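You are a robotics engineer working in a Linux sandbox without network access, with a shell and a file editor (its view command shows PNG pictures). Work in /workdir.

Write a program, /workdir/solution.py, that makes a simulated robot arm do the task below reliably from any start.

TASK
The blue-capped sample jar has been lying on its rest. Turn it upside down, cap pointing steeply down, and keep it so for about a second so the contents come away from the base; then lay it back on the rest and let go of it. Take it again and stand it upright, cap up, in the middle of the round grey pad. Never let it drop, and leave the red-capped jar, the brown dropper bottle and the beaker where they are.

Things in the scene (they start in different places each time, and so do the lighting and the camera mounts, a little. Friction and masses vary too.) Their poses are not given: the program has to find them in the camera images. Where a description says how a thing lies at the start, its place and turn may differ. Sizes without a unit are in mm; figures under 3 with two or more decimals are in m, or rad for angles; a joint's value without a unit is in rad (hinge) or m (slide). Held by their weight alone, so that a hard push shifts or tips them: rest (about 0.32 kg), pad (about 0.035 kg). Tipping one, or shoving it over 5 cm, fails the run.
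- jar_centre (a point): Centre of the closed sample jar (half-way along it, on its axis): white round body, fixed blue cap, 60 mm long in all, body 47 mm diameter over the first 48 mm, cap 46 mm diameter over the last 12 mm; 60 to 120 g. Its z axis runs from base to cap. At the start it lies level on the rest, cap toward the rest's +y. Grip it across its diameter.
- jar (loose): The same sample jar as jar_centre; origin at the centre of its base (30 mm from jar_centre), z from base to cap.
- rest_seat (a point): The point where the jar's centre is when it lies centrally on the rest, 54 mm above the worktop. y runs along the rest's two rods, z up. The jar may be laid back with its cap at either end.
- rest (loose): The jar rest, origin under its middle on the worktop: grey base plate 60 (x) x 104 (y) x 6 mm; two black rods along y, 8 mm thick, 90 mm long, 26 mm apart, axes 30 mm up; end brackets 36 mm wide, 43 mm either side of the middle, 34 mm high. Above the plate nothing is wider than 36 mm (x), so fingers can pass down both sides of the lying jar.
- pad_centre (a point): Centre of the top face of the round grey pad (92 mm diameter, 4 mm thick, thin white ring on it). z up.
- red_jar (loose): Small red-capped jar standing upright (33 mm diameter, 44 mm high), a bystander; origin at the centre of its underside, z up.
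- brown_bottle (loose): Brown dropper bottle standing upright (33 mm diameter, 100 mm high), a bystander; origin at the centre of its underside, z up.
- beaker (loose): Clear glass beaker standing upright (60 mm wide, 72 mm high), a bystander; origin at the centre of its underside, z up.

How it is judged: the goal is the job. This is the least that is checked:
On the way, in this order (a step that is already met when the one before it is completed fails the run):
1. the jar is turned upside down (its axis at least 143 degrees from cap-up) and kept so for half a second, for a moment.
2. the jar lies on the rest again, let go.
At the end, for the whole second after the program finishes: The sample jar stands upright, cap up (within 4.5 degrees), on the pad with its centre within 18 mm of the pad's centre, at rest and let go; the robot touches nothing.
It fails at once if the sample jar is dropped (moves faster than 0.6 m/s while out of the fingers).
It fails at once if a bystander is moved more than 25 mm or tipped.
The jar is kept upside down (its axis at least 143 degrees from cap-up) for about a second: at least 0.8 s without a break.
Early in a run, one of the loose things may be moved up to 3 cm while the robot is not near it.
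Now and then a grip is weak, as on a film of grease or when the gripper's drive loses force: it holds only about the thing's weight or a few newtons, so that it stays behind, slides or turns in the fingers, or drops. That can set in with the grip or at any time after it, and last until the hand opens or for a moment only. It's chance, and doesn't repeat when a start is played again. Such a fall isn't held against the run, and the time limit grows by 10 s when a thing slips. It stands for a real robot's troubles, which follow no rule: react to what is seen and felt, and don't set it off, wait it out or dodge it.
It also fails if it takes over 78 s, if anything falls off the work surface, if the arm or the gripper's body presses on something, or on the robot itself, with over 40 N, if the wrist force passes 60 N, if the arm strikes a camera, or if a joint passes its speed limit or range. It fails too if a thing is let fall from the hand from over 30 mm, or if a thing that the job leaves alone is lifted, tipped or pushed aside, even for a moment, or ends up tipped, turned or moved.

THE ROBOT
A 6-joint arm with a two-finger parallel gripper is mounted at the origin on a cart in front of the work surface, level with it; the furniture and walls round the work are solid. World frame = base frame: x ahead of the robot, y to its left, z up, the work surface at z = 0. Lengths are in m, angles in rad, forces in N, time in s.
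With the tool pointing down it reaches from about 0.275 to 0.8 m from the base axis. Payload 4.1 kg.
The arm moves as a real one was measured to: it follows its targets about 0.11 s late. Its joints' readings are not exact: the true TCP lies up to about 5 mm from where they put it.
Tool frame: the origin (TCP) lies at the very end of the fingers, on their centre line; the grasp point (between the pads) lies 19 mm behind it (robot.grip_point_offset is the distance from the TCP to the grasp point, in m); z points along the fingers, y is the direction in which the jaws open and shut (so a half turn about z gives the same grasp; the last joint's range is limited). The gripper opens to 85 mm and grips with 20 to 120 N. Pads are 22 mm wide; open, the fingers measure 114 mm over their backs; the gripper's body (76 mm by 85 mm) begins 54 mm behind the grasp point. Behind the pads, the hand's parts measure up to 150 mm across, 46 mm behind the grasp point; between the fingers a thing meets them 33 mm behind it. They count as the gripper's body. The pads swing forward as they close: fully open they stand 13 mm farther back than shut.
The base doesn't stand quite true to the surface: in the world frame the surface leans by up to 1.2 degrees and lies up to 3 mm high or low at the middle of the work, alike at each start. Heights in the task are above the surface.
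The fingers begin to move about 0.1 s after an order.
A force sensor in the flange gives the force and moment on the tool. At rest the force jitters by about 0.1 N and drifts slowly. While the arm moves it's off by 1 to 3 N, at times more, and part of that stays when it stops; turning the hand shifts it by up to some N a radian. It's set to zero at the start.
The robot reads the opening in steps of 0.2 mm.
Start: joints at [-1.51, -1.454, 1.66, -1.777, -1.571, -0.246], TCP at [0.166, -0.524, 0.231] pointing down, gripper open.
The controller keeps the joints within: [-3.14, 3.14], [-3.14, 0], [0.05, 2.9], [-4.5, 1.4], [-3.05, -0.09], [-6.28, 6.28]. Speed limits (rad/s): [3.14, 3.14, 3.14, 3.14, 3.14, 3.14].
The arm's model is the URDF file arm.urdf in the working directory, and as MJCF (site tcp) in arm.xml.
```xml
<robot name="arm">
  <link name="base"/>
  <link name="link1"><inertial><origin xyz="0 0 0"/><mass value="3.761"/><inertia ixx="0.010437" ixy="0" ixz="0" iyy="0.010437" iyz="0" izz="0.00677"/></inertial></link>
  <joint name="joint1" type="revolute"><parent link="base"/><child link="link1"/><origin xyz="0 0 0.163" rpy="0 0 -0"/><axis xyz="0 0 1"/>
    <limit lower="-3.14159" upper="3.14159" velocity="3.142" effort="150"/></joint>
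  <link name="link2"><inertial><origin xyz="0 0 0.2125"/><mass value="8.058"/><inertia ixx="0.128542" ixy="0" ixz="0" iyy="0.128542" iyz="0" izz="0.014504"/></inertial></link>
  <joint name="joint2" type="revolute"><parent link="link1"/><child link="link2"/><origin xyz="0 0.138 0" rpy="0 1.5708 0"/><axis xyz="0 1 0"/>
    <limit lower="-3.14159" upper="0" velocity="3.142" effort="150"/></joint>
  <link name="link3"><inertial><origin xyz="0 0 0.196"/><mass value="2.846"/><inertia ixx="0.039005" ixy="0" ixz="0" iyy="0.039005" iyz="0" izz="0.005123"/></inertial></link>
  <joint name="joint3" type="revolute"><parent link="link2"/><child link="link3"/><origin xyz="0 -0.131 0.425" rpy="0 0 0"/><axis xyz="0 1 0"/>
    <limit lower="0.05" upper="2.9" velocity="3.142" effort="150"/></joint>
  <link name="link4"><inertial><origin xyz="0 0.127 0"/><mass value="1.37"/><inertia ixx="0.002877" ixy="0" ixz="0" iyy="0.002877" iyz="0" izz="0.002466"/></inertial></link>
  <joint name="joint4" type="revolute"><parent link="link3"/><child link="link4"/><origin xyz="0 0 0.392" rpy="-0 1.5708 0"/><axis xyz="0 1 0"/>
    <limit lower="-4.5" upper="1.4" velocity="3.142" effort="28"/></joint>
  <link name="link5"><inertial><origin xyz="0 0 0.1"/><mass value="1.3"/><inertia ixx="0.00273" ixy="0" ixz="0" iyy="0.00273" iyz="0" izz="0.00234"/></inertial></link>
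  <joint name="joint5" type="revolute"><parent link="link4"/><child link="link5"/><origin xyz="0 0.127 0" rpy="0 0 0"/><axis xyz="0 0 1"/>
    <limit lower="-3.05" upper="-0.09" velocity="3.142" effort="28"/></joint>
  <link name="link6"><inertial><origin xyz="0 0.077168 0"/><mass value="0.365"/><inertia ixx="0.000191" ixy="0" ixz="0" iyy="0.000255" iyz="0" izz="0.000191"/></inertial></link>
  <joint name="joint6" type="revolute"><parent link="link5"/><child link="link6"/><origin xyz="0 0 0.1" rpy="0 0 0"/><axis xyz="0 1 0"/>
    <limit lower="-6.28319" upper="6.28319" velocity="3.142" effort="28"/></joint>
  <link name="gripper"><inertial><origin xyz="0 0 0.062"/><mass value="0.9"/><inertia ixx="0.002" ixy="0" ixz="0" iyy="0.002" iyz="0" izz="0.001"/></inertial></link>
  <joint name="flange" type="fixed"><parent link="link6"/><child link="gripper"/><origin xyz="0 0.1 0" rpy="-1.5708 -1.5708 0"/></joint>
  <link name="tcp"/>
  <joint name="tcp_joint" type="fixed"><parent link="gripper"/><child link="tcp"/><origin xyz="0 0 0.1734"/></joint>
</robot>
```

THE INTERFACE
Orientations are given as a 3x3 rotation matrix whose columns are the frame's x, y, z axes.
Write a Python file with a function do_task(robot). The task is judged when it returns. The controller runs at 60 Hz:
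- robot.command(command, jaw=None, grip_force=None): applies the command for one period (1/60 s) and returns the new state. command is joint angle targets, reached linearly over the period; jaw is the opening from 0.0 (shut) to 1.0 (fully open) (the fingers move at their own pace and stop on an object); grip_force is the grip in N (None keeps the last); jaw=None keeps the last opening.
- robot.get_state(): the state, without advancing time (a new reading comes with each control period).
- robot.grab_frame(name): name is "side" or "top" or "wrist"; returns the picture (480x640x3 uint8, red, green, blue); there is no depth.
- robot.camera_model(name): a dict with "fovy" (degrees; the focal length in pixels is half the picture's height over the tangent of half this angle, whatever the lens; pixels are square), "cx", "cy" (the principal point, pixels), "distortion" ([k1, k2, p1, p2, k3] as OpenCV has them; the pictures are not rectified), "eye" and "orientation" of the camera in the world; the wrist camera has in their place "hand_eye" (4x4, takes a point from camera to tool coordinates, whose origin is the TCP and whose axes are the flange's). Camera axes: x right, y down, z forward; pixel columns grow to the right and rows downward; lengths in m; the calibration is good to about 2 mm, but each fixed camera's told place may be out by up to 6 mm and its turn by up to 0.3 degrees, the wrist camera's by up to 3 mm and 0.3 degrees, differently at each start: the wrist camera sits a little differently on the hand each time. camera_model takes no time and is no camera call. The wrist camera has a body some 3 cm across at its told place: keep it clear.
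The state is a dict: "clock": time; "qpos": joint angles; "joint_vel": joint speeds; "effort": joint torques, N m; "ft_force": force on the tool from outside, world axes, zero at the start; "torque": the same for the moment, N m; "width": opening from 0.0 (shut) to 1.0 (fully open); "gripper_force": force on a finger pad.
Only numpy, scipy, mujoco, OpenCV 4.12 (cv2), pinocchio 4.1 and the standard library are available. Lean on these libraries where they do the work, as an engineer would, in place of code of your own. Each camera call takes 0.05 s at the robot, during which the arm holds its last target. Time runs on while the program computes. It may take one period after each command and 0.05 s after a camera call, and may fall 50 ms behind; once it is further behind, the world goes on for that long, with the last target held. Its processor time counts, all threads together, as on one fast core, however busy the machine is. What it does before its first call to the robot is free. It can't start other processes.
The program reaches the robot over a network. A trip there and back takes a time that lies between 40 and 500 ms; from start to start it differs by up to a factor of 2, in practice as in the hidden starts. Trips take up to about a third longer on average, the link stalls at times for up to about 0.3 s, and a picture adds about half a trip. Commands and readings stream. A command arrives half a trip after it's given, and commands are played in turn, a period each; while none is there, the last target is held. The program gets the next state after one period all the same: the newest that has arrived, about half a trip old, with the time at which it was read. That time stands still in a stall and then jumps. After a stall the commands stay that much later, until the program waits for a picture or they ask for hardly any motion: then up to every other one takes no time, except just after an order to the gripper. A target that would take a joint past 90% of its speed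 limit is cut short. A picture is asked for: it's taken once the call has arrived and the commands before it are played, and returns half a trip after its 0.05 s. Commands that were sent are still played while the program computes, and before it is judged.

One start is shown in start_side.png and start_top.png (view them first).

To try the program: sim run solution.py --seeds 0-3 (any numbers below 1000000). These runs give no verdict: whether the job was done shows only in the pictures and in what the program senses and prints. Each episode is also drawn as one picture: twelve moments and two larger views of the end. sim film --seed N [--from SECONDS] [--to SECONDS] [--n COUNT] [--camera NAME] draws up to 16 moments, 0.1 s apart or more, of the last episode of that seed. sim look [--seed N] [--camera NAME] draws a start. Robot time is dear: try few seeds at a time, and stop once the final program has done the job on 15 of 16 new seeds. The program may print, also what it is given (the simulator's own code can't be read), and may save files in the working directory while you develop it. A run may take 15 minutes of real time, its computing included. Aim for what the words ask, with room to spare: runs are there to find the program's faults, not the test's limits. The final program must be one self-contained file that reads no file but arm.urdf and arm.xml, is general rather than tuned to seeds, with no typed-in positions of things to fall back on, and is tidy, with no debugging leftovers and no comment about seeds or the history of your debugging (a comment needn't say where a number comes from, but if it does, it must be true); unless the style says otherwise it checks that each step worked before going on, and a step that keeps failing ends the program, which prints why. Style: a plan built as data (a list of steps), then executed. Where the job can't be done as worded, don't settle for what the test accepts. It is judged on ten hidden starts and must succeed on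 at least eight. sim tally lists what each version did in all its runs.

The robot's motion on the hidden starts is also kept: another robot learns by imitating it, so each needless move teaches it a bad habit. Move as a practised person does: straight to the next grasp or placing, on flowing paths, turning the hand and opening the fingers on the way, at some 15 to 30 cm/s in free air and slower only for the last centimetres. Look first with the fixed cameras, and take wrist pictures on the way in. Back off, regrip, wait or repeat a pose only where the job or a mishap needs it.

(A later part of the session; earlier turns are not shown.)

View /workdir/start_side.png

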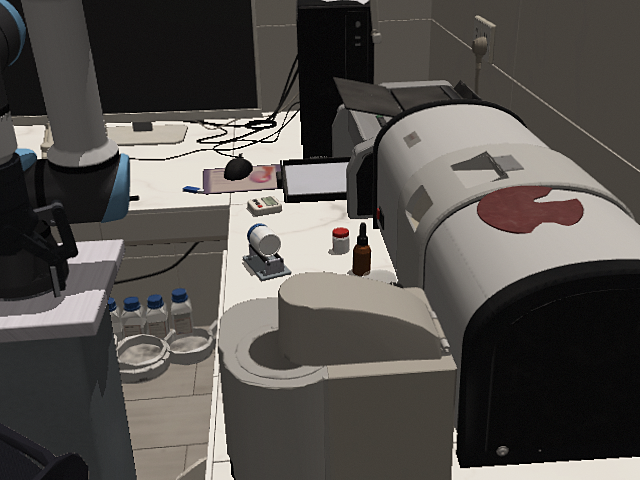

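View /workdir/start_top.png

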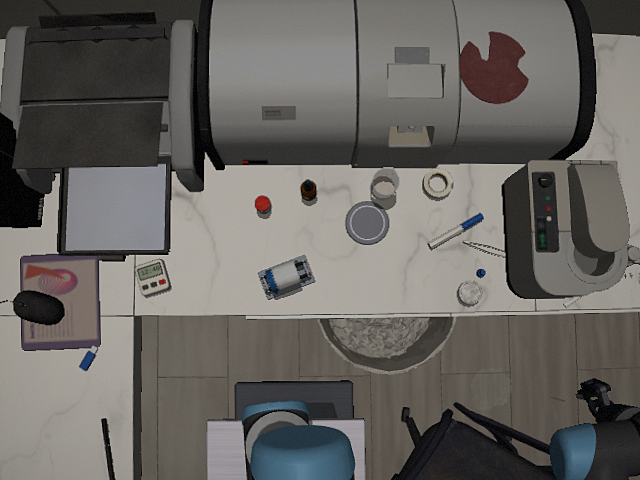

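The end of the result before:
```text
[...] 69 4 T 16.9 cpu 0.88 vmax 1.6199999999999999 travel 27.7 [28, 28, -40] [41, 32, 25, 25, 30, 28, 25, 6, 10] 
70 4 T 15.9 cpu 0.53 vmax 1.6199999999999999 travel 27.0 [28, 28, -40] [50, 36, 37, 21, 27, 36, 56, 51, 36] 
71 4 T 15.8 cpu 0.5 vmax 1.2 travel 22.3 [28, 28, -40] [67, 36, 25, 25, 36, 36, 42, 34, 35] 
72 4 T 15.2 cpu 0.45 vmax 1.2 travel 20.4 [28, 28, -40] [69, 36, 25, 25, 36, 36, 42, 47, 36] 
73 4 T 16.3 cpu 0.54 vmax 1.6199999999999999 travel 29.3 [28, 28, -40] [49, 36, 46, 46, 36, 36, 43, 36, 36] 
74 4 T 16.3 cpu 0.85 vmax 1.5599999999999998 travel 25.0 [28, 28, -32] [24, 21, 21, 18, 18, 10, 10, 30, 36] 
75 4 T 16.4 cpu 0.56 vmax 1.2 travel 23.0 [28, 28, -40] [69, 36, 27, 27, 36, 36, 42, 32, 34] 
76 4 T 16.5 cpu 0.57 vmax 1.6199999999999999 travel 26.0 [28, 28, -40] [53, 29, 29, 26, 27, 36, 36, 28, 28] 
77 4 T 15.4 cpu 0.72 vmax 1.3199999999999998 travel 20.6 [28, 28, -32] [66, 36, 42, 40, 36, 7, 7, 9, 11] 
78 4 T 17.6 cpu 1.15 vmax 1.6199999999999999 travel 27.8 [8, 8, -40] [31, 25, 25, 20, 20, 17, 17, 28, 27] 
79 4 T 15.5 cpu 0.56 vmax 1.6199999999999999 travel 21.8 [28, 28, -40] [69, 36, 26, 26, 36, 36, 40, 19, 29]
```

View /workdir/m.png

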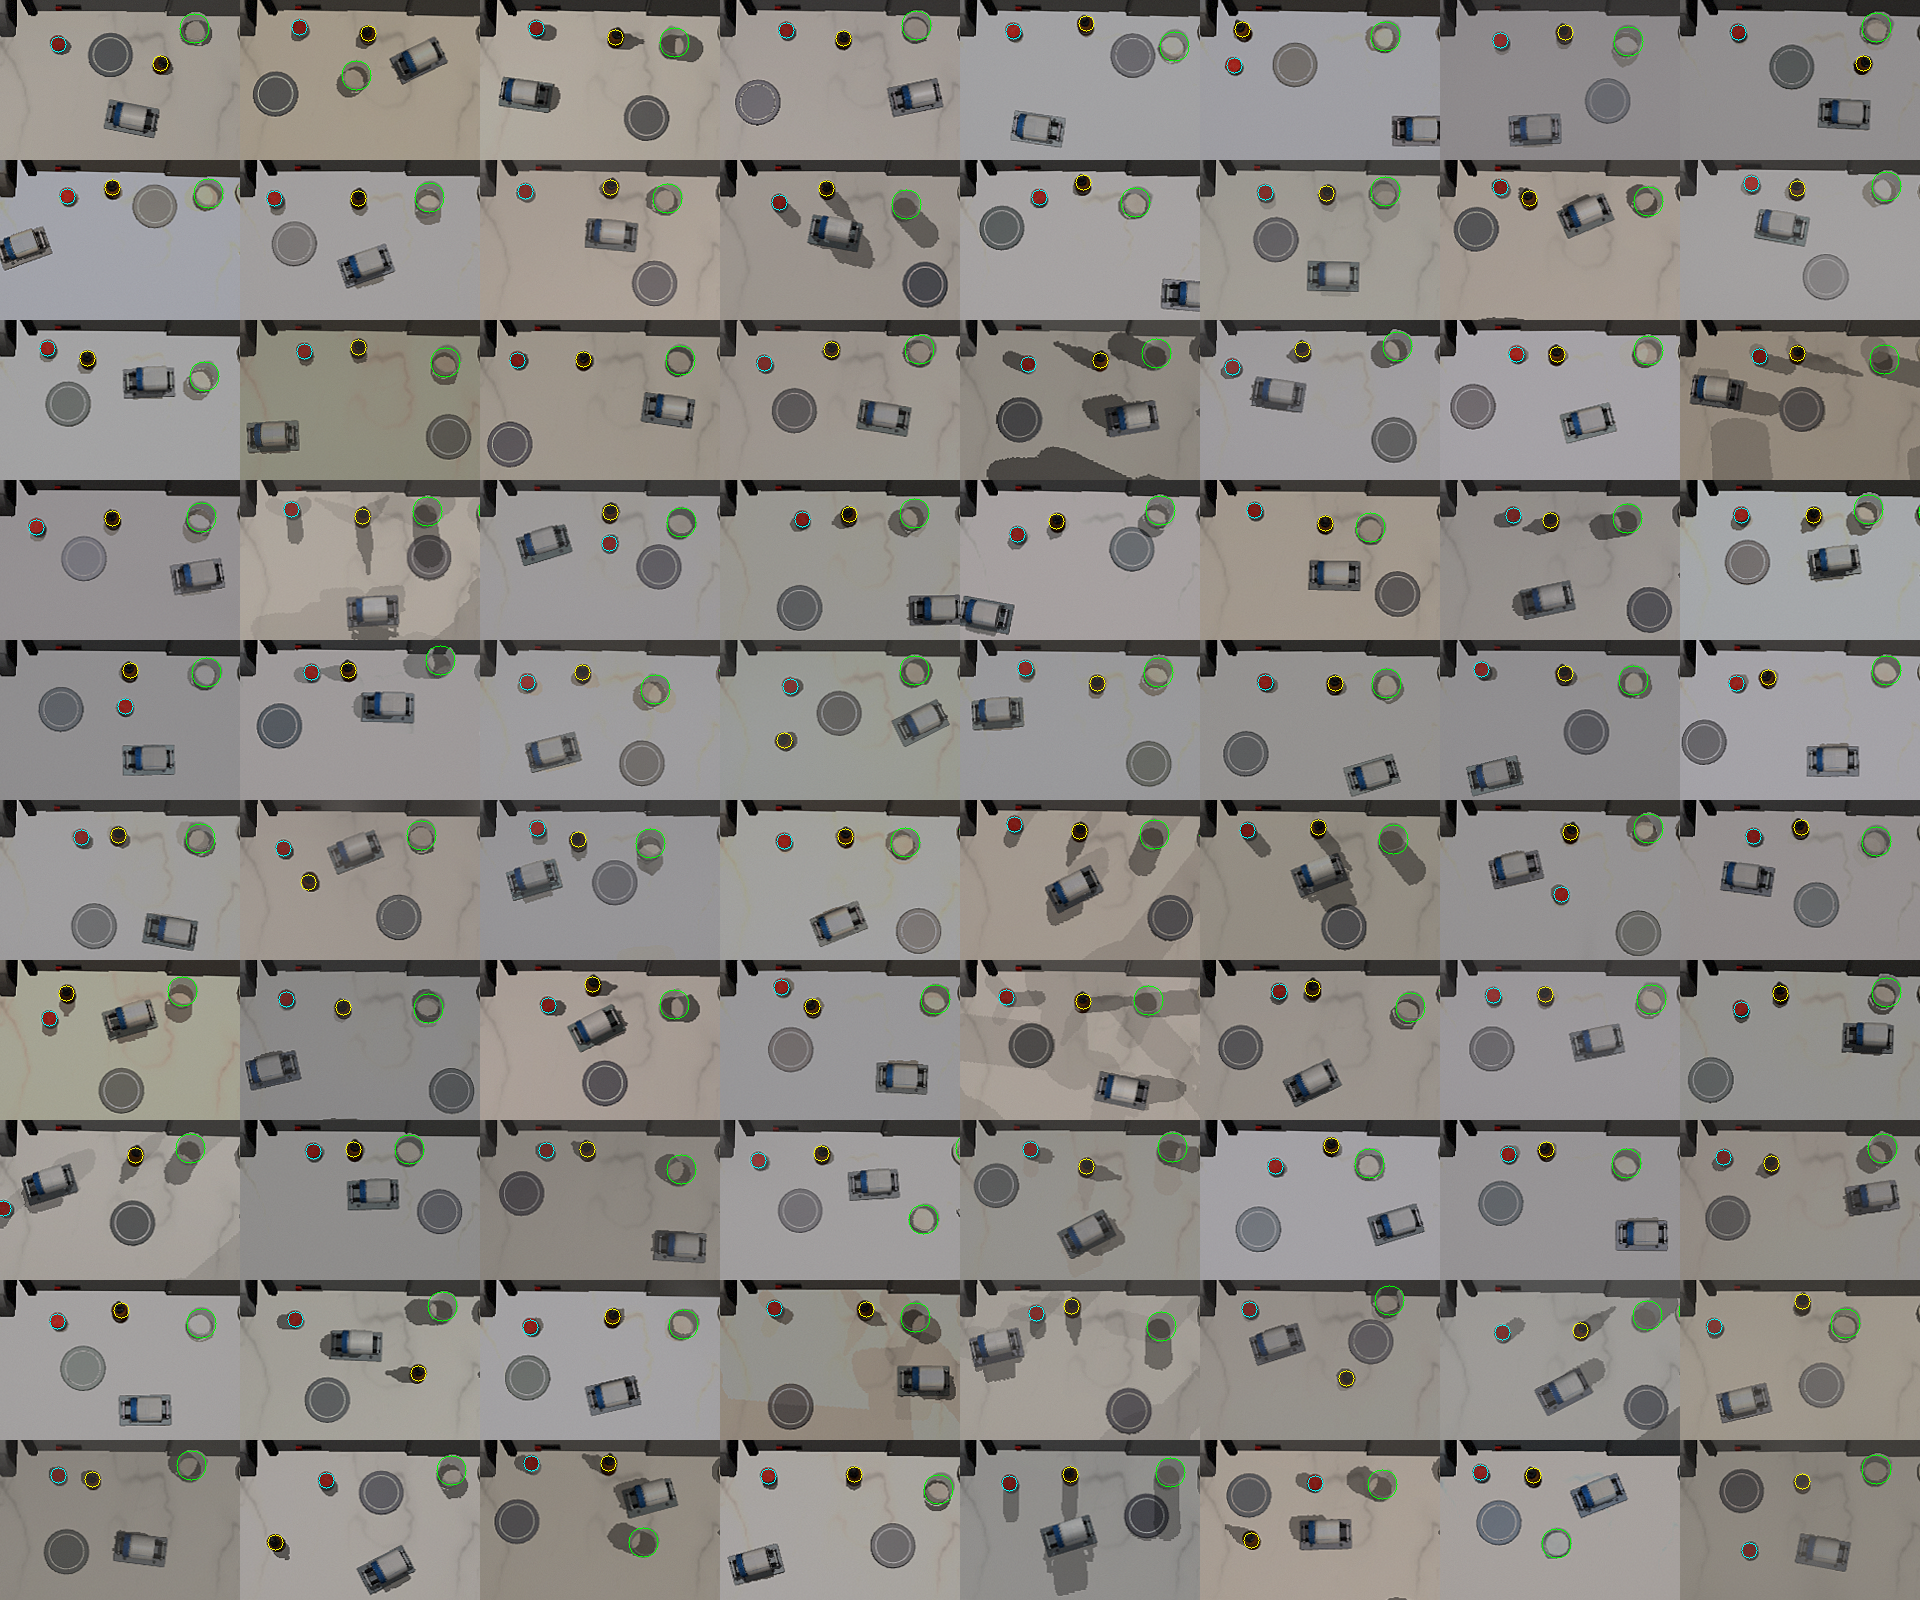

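```bash
cd /workdir; touch dev/verbose; sim run dev/traced.py --seeds 0-0
```

```text
seed 0: ran (23.14 s, 0.12 s of it while the program computed)
  peaks (forces smoothed over 0.04 s; joint_speed as a share of its limit): {'wrist_N': 41.03, 'joint_speed': 0.49}
  printed:
    0.27 survey () jar [453.5 -66.9  54. ] [0.192 0.981 0.   ] seat [454.5 -71.9  54. ] [0.192 0.981 0.   ] pad [586. -28.   4.]
    2.94   followed room 54.8 touch False
    3.35 approach ('invert',) jar [451.1 -69.8  50.6] [0.193 0.981 0.   ] seat [451.1 -69.8  50.6] [0.193 0.981 0.   ] pad [586. -28.   4.]
    4.57   followed room 33.9 touch False
    5.01 grip () jar None seat [451.1 -69.8  50.6] [0.193 0.981 0.   ] pad [586. -28.   4.]
    6.86   followed room 28.2 touch False
    7.59   hold [5.4 1.1 4.8] 27.6 world [452.4 -68.5 111.8] [ 0.035  0.177 -0.984] gap 45.4 F 33.6
    7.59 invert () jar None seat [451.1 -69.8  50.6] [0.193 0.981 0.   ] pad [586. -28.   4.]
    10.02   followed room 28.2 touch True
    10.39   hold [5.7 0.7 3.3] 28.2 world [450.7 -70.2  54.2] [ 0.193  0.981 -0.011] gap 45.4 F 36.3
    10.74 lay () jar [450.7 -70.2  54.2] [ 0.193  0.981 -0.   ] seat [451.1 -69.8  50.6] [0.193 0.981 0.   ] pad [586. -28.   4.]
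    12.39   followed room 33.3 touch False
    12.75 approach ('stand',) jar [449.8 -75.1  54.6] [0.192 0.981 0.   ] seat [449.8 -79.1  54.6] [0.212 0.977 0.   ] pad [586. -28.   4.]
    13.87   followed room 36.0 touch False
    14.28 grip () jar None seat [449.8 -79.1  54.6] [0.212 0.977 0.   ] pad [586. -28.   4.]
    16.32   followed room 26.1 touch False
    16.73   hold [-5.7  1.   7.4] -39.9 world [512.7 -23.1 122.7] [ 0.854 -0.151  0.498] gap 45.4 F 32.8
    16.73 sight_pad () jar None seat [449.8 -79.1  54.6] [0.212 0.977 0.   ] pad [582.6 -46.7   8.1]
    19.88   followed room 21.8 touch True
    20.24   hold [-5.9  0.7  7.2] -39.3 world [582.7 -46.3  33.9] [ 0.006 -0.008  1.   ] gap 45.4 F 33.9
    20.57 stand () jar [582.7 -46.3  33.9] [ 0. -0.  1.] seat [449.8 -79.1  54.6] [0.212 0.977 0.   ] pad [582.6 -46.7   8.1]
    21.41   followed room 26.9 touch False
    21.77 inspect () jar [582.5 -47.6  30.9] [ 0.002 -0.015  1.   ] seat [449.8 -79.1  54.6] [0.212 0.977 0.   ] pad [582.6 -46.7   8.1]
    The jar has been inverted and rested, and stands on the pad.
    /workdir/dev/logs/1799218336922803712.pkl 21.77 inspect () jar [582.5 -47.6  30.9] [ 0.002 -0.015  1.   ] seat [449.8 -79.1  54.6] [0.212 0.977 0.   ] pad [582.6 -46.7   8.1]
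seed 0 drawn, picture: /workdir/pics/film_4_0.png
1 run
```

View /workdir/pics/film_4_0.png

```bash
cd /workdir; cat > dev/show.py <<'E'
import pickle,sys,glob
exec(open('solution.py').read())
np.set_printoptions(precision=1,suppress=True,linewidth=200)
f=sys.argv[1] if len(sys.argv)>1 and sys.argv[1].endswith('pkl') else sorted(glob.glob('dev/logs/*.pkl'))[int(sys.argv[1]) if len(sys.argv)>1 else -1]
L=pickle.load(open(f,'rb'));T=L['ticks'];A=Arm(.0187,np.eye(4))
I=[cv2.putText(v[1][...,::-1].copy(),str(v[0]),(5,25),0,.8,(0,255,255),2) for v in L['views']]
while len(I)%4:I.append(I[0]*0)
cv2.imwrite('m.png',cv2.resize(np.vstack([np.hstack(I[k:k+4]) for k in range(0,len(I),4)]),None,fx=.75,fy=.75,interpolation=cv2.INTER_AREA))
for a in sys.argv[2:]:
    if a=='ev': print('\n'.join(L['ev'])); continue
    t0,t1,st=map(float,a.split(':'))
    for r in T[(T[:,0]>t0)&(T[:,0]<t1)][::int(st)]: print(f'{r[0]:.2f} cmd {A.pose(r[1:7])[2,3]*1000:.1f} meas {A.pose(r[7:13])[2,3]*1000:.1f}',r[13:16],f'{r[16]*1000:.1f} {r[17]:.1f}')
    print()
E
python dev/show.py -1 4.5:5.3:3 9.0:10.9:3 19.0:20.7:3
```

View /workdir/m.png

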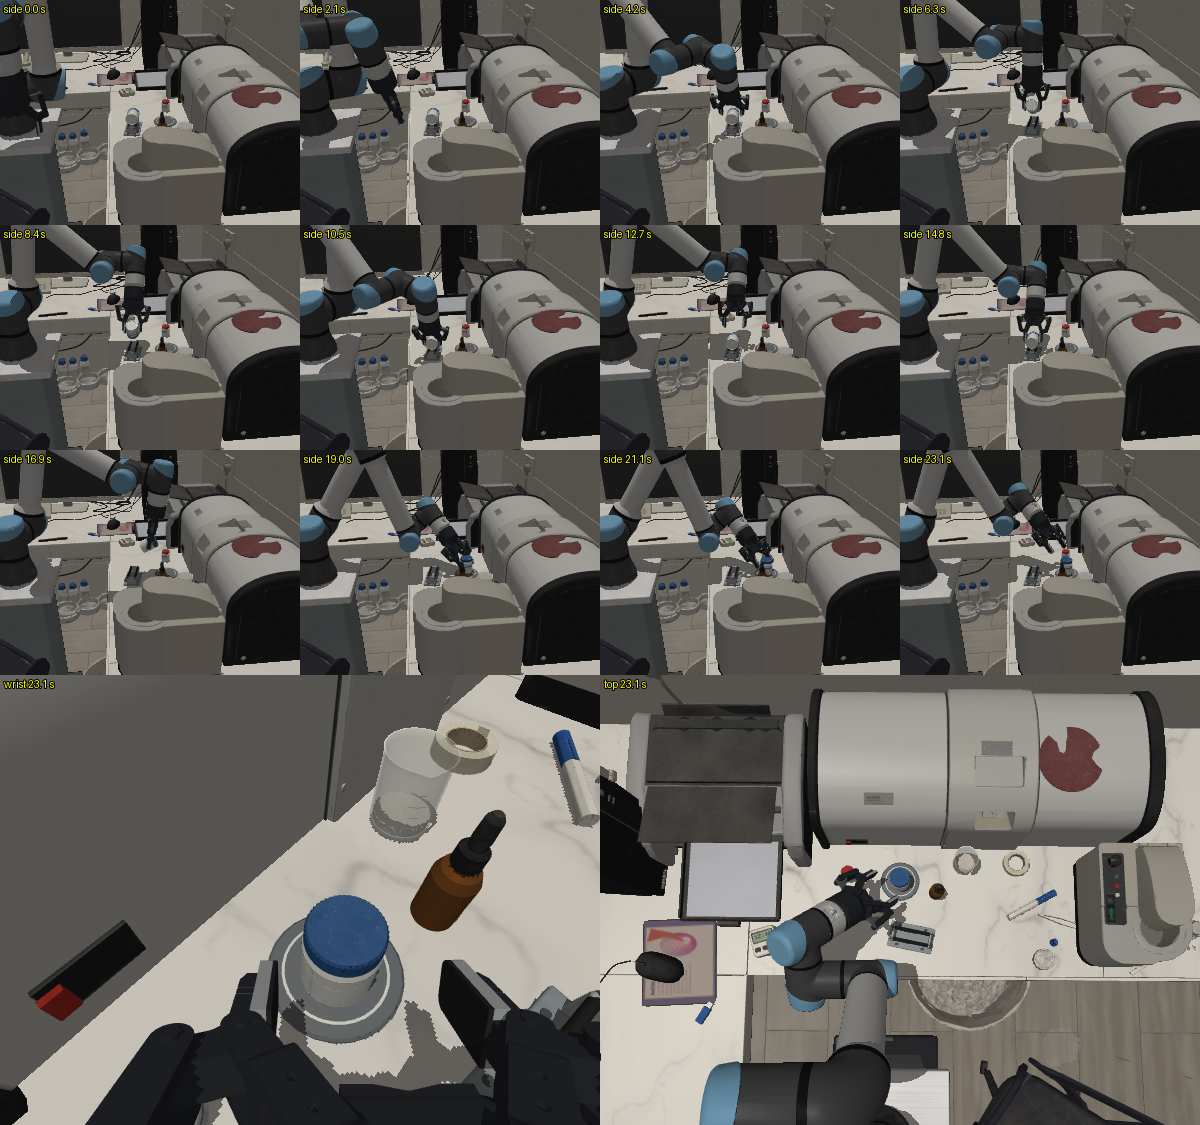

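```text
4.52 cmd 54.1 meas 62.7 [ -7.  -14.   -3.9] 66.0 0.0
4.55 cmd 54.1 meas 60.7 [ -6.5 -13.2  -3.8] 66.0 0.0
4.62 cmd 54.1 meas 57.5 [ -7.4 -14.2  -3.9] 66.0 0.0
4.66 cmd 54.1 meas 56.1 [ -7.  -14.2  -3.7] 66.0 0.0
4.72 cmd 54.1 meas 54.9 [ -7.2 -13.8  -3.5] 66.0 0.0
4.77 cmd 54.1 meas 54.4 [ -7.4 -14.2  -3.7] 66.0 0.0
4.82 cmd 54.1 meas 54.2 [ -7.1 -13.9  -3.7] 66.0 0.0
4.86 cmd 54.1 meas 54.1 [ -7.2 -14.1  -3.7] 65.5 0.0
4.92 cmd 54.1 meas 54.1 [ -6.8 -13.7  -3.3] 57.8 0.0
4.97 cmd 54.1 meas 54.1 [ -7.  -14.   -3.3] 50.6 0.0
5.02 cmd 54.1 meas 54.1 [ -7.5 -13.6  -1.4] 45.4 33.8
5.07 cmd 54.1 meas 54.2 [ -7.8 -13.9  -1.9] 45.4 33.8
5.12 cmd 54.3 meas 54.2 [ -7.7 -13.8  -1.8] 45.4 33.8
5.16 cmd 55.1 meas 54.2 [ -8.  -13.8  -2. ] 45.4 33.8
5.22 cmd 57.0 meas 54.2 [ -7.6 -13.8  -1.7] 45.4 33.8
5.27 cmd 60.2 meas 54.1 [ -7.4 -13.8  -1.8] 45.4 33.8

9.02 cmd 79.0 meas 88.1 [ -7.5 -15.1  -1.4] 45.4 33.6
9.07 cmd 75.9 meas 86.4 [ -7.3 -15.4  -1.8] 45.4 33.6
9.12 cmd 72.2 meas 85.1 [ -7.6 -15.5  -2.4] 45.4 33.6
9.17 cmd 68.4 meas 83.5 [ -7.  -15.2  -3.6] 45.4 33.6
9.22 cmd 64.7 meas 81.9 [ -7.6 -15.7  -3.9] 45.4 33.6
9.27 cmd 61.5 meas 79.8 [ -6.4 -14.8  -3.4] 45.4 33.6
9.31 cmd 59.1 meas 77.7 [ -7.2 -15.4  -4.2] 45.4 33.6
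9.37 cmd 57.4 meas 73.9 [ -6.7 -14.3  -4.3] 45.4 33.6
9.42 cmd 56.4 meas 70.4 [ -7.1 -14.5  -4. ] 45.4 33.6
9.45 cmd 55.7 meas 68.0 [ -7.  -14.1  -4. ] 45.4 33.6
9.45 cmd 55.2 meas 68.0 [ -7.  -14.1  -4. ] 45.4 33.6
9.57 cmd 54.7 meas 60.4 [ -6.9 -14.   -4.6] 45.4 33.6
9.61 cmd 54.2 meas 59.1 [ -6.4 -14.4  -4. ] 45.4 33.6
9.67 cmd 53.7 meas 57.6 [ -7.4 -14.6  -4. ] 45.4 33.6
9.71 cmd 53.2 meas 56.9 [ -7.1 -14.2  -4.5] 45.4 33.6
9.77 cmd 52.7 meas 56.1 [ -7.4 -14.   -4. ] 45.4 33.6
9.82 cmd 52.2 meas 55.5 [ -6.8 -14.1  -4.3] 45.4 33.6
9.87 cmd 51.7 meas 54.9 [ -7.1 -14.2  -4.2] 45.4 33.6
9.92 cmd 51.2 meas 54.5 [ -7.8 -14.4   2.7] 45.4 34.2
9.97 cmd 52.9 meas 54.2 [ -9.2 -14.8   7.8] 45.4 34.7
10.02 cmd 54.5 meas 53.9 [-11.3 -14.9  15.4] 45.4 35.4
10.07 cmd 54.5 meas 53.7 [-13.1 -15.1  22.8] 45.4 36.1
10.41 cmd 54.5 meas 54.5 [ -6.7 -14.2  -3.7] 45.4 33.6
10.46 cmd 54.5 meas 54.5 [ -6.4 -14.3  -3.6] 45.4 33.6
10.53 cmd 54.5 meas 54.5 [ -6.3 -14.3  -3.9] 45.4 33.6
10.57 cmd 54.5 meas 54.5 [ -6.6 -14.3  -3.7] 45.4 33.6
10.62 cmd 54.5 meas 54.5 [ -6.5 -14.2  -3.6] 45.4 33.6
10.68 cmd 54.5 meas 54.5 [ -7.1 -13.8  -3.2] 46.8 0.0
10.72 cmd 54.5 meas 54.5 [ -7. -14.  -3.] 52.5 0.0
10.77 cmd 54.5 meas 54.5 [ -7.  -13.8  -3. ] 59.7 0.0
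10.82 cmd 54.6 meas 54.5 [ -7.  -14.2  -3.3] 65.8 0.0
10.87 cmd 55.0 meas 54.5 [ -6.8 -13.9  -3.3] 66.0 0.0

19.01 cmd 47.9 meas 50.6 [-1.4 -2.8 -6.8] 45.4 32.8
19.06 cmd 47.4 meas 50.1 [-1.4 -2.9 -6. ] 45.4 32.8
19.11 cmd 46.9 meas 49.6 [-1.1 -2.9 -6.1] 45.4 32.8
19.14 cmd 46.4 meas 49.3 [-1.5 -2.8 -6.4] 45.4 32.8
19.21 cmd 45.9 meas 48.6 [-1.4 -2.5 -6.4] 45.4 32.8
19.26 cmd 45.4 meas 48.1 [-1.6 -2.3 -6.4] 45.4 32.8
19.31 cmd 44.9 meas 47.6 [-1.4 -2.5 -6.5] 45.4 32.8
19.35 cmd 44.4 meas 47.2 [-1.4 -2.6 -6.7] 45.4 32.8
19.41 cmd 43.9 meas 46.6 [-1.6 -2.5 -6.4] 45.4 32.8
19.46 cmd 43.4 meas 46.1 [-1.5 -2.4 -6.2] 45.4 32.8
19.51 cmd 42.9 meas 45.6 [-1.2 -2.7 -6.3] 45.4 32.8
19.56 cmd 42.4 meas 45.1 [-0.8 -2.5 -6.1] 45.4 32.8
19.60 cmd 41.9 meas 44.7 [-0.8 -2.2 -6.3] 45.4 32.8
19.67 cmd 41.4 meas 44.0 [-1.5 -1.9 -6.4] 45.4 32.8
19.71 cmd 40.9 meas 43.6 [-1.4 -2.3 -5.8] 45.4 32.8
19.74 cmd 40.4 meas 43.3 [-1.5 -2.5 -6. ] 45.4 32.8
19.81 cmd 40.2 meas 42.9 [-2.3 -1.9  0.3] 45.4 33.2
19.85 cmd 42.2 meas 42.9 [-3.6 -1.9  3.2] 45.4 33.4
19.91 cmd 43.0 meas 42.7 [-4.2 -1.7  7.4] 45.4 33.7
19.96 cmd 43.0 meas 42.7 [-4.9 -1.3 11.4] 45.4 33.9
20.28 cmd 43.0 meas 43.1 [-1.2 -2.7 -4.6] 45.4 32.9
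20.33 cmd 43.0 meas 43.1 [-0.9 -2.3 -4.5] 45.4 32.9
20.39 cmd 43.0 meas 43.1 [-0.8 -2.6 -4.3] 45.4 32.9
20.44 cmd 43.0 meas 43.1 [-0.6 -2.2 -4.7] 45.4 32.9
20.48 cmd 43.0 meas 43.1 [-0.9 -2.4 -4.7] 45.4 32.9
20.53 cmd 43.0 meas 43.0 [-1.  -2.2 -5.5] 50.1 0.0
20.59 cmd 43.0 meas 43.0 [-0.7 -2.6 -5.4] 58.4 0.0
20.64 cmd 43.0 meas 43.0 [-1.1 -2.8 -5.3] 65.1 0.0
20.69 cmd 43.2 meas 43.0 [-1.  -2.5 -5. ] 66.0 0.0
```

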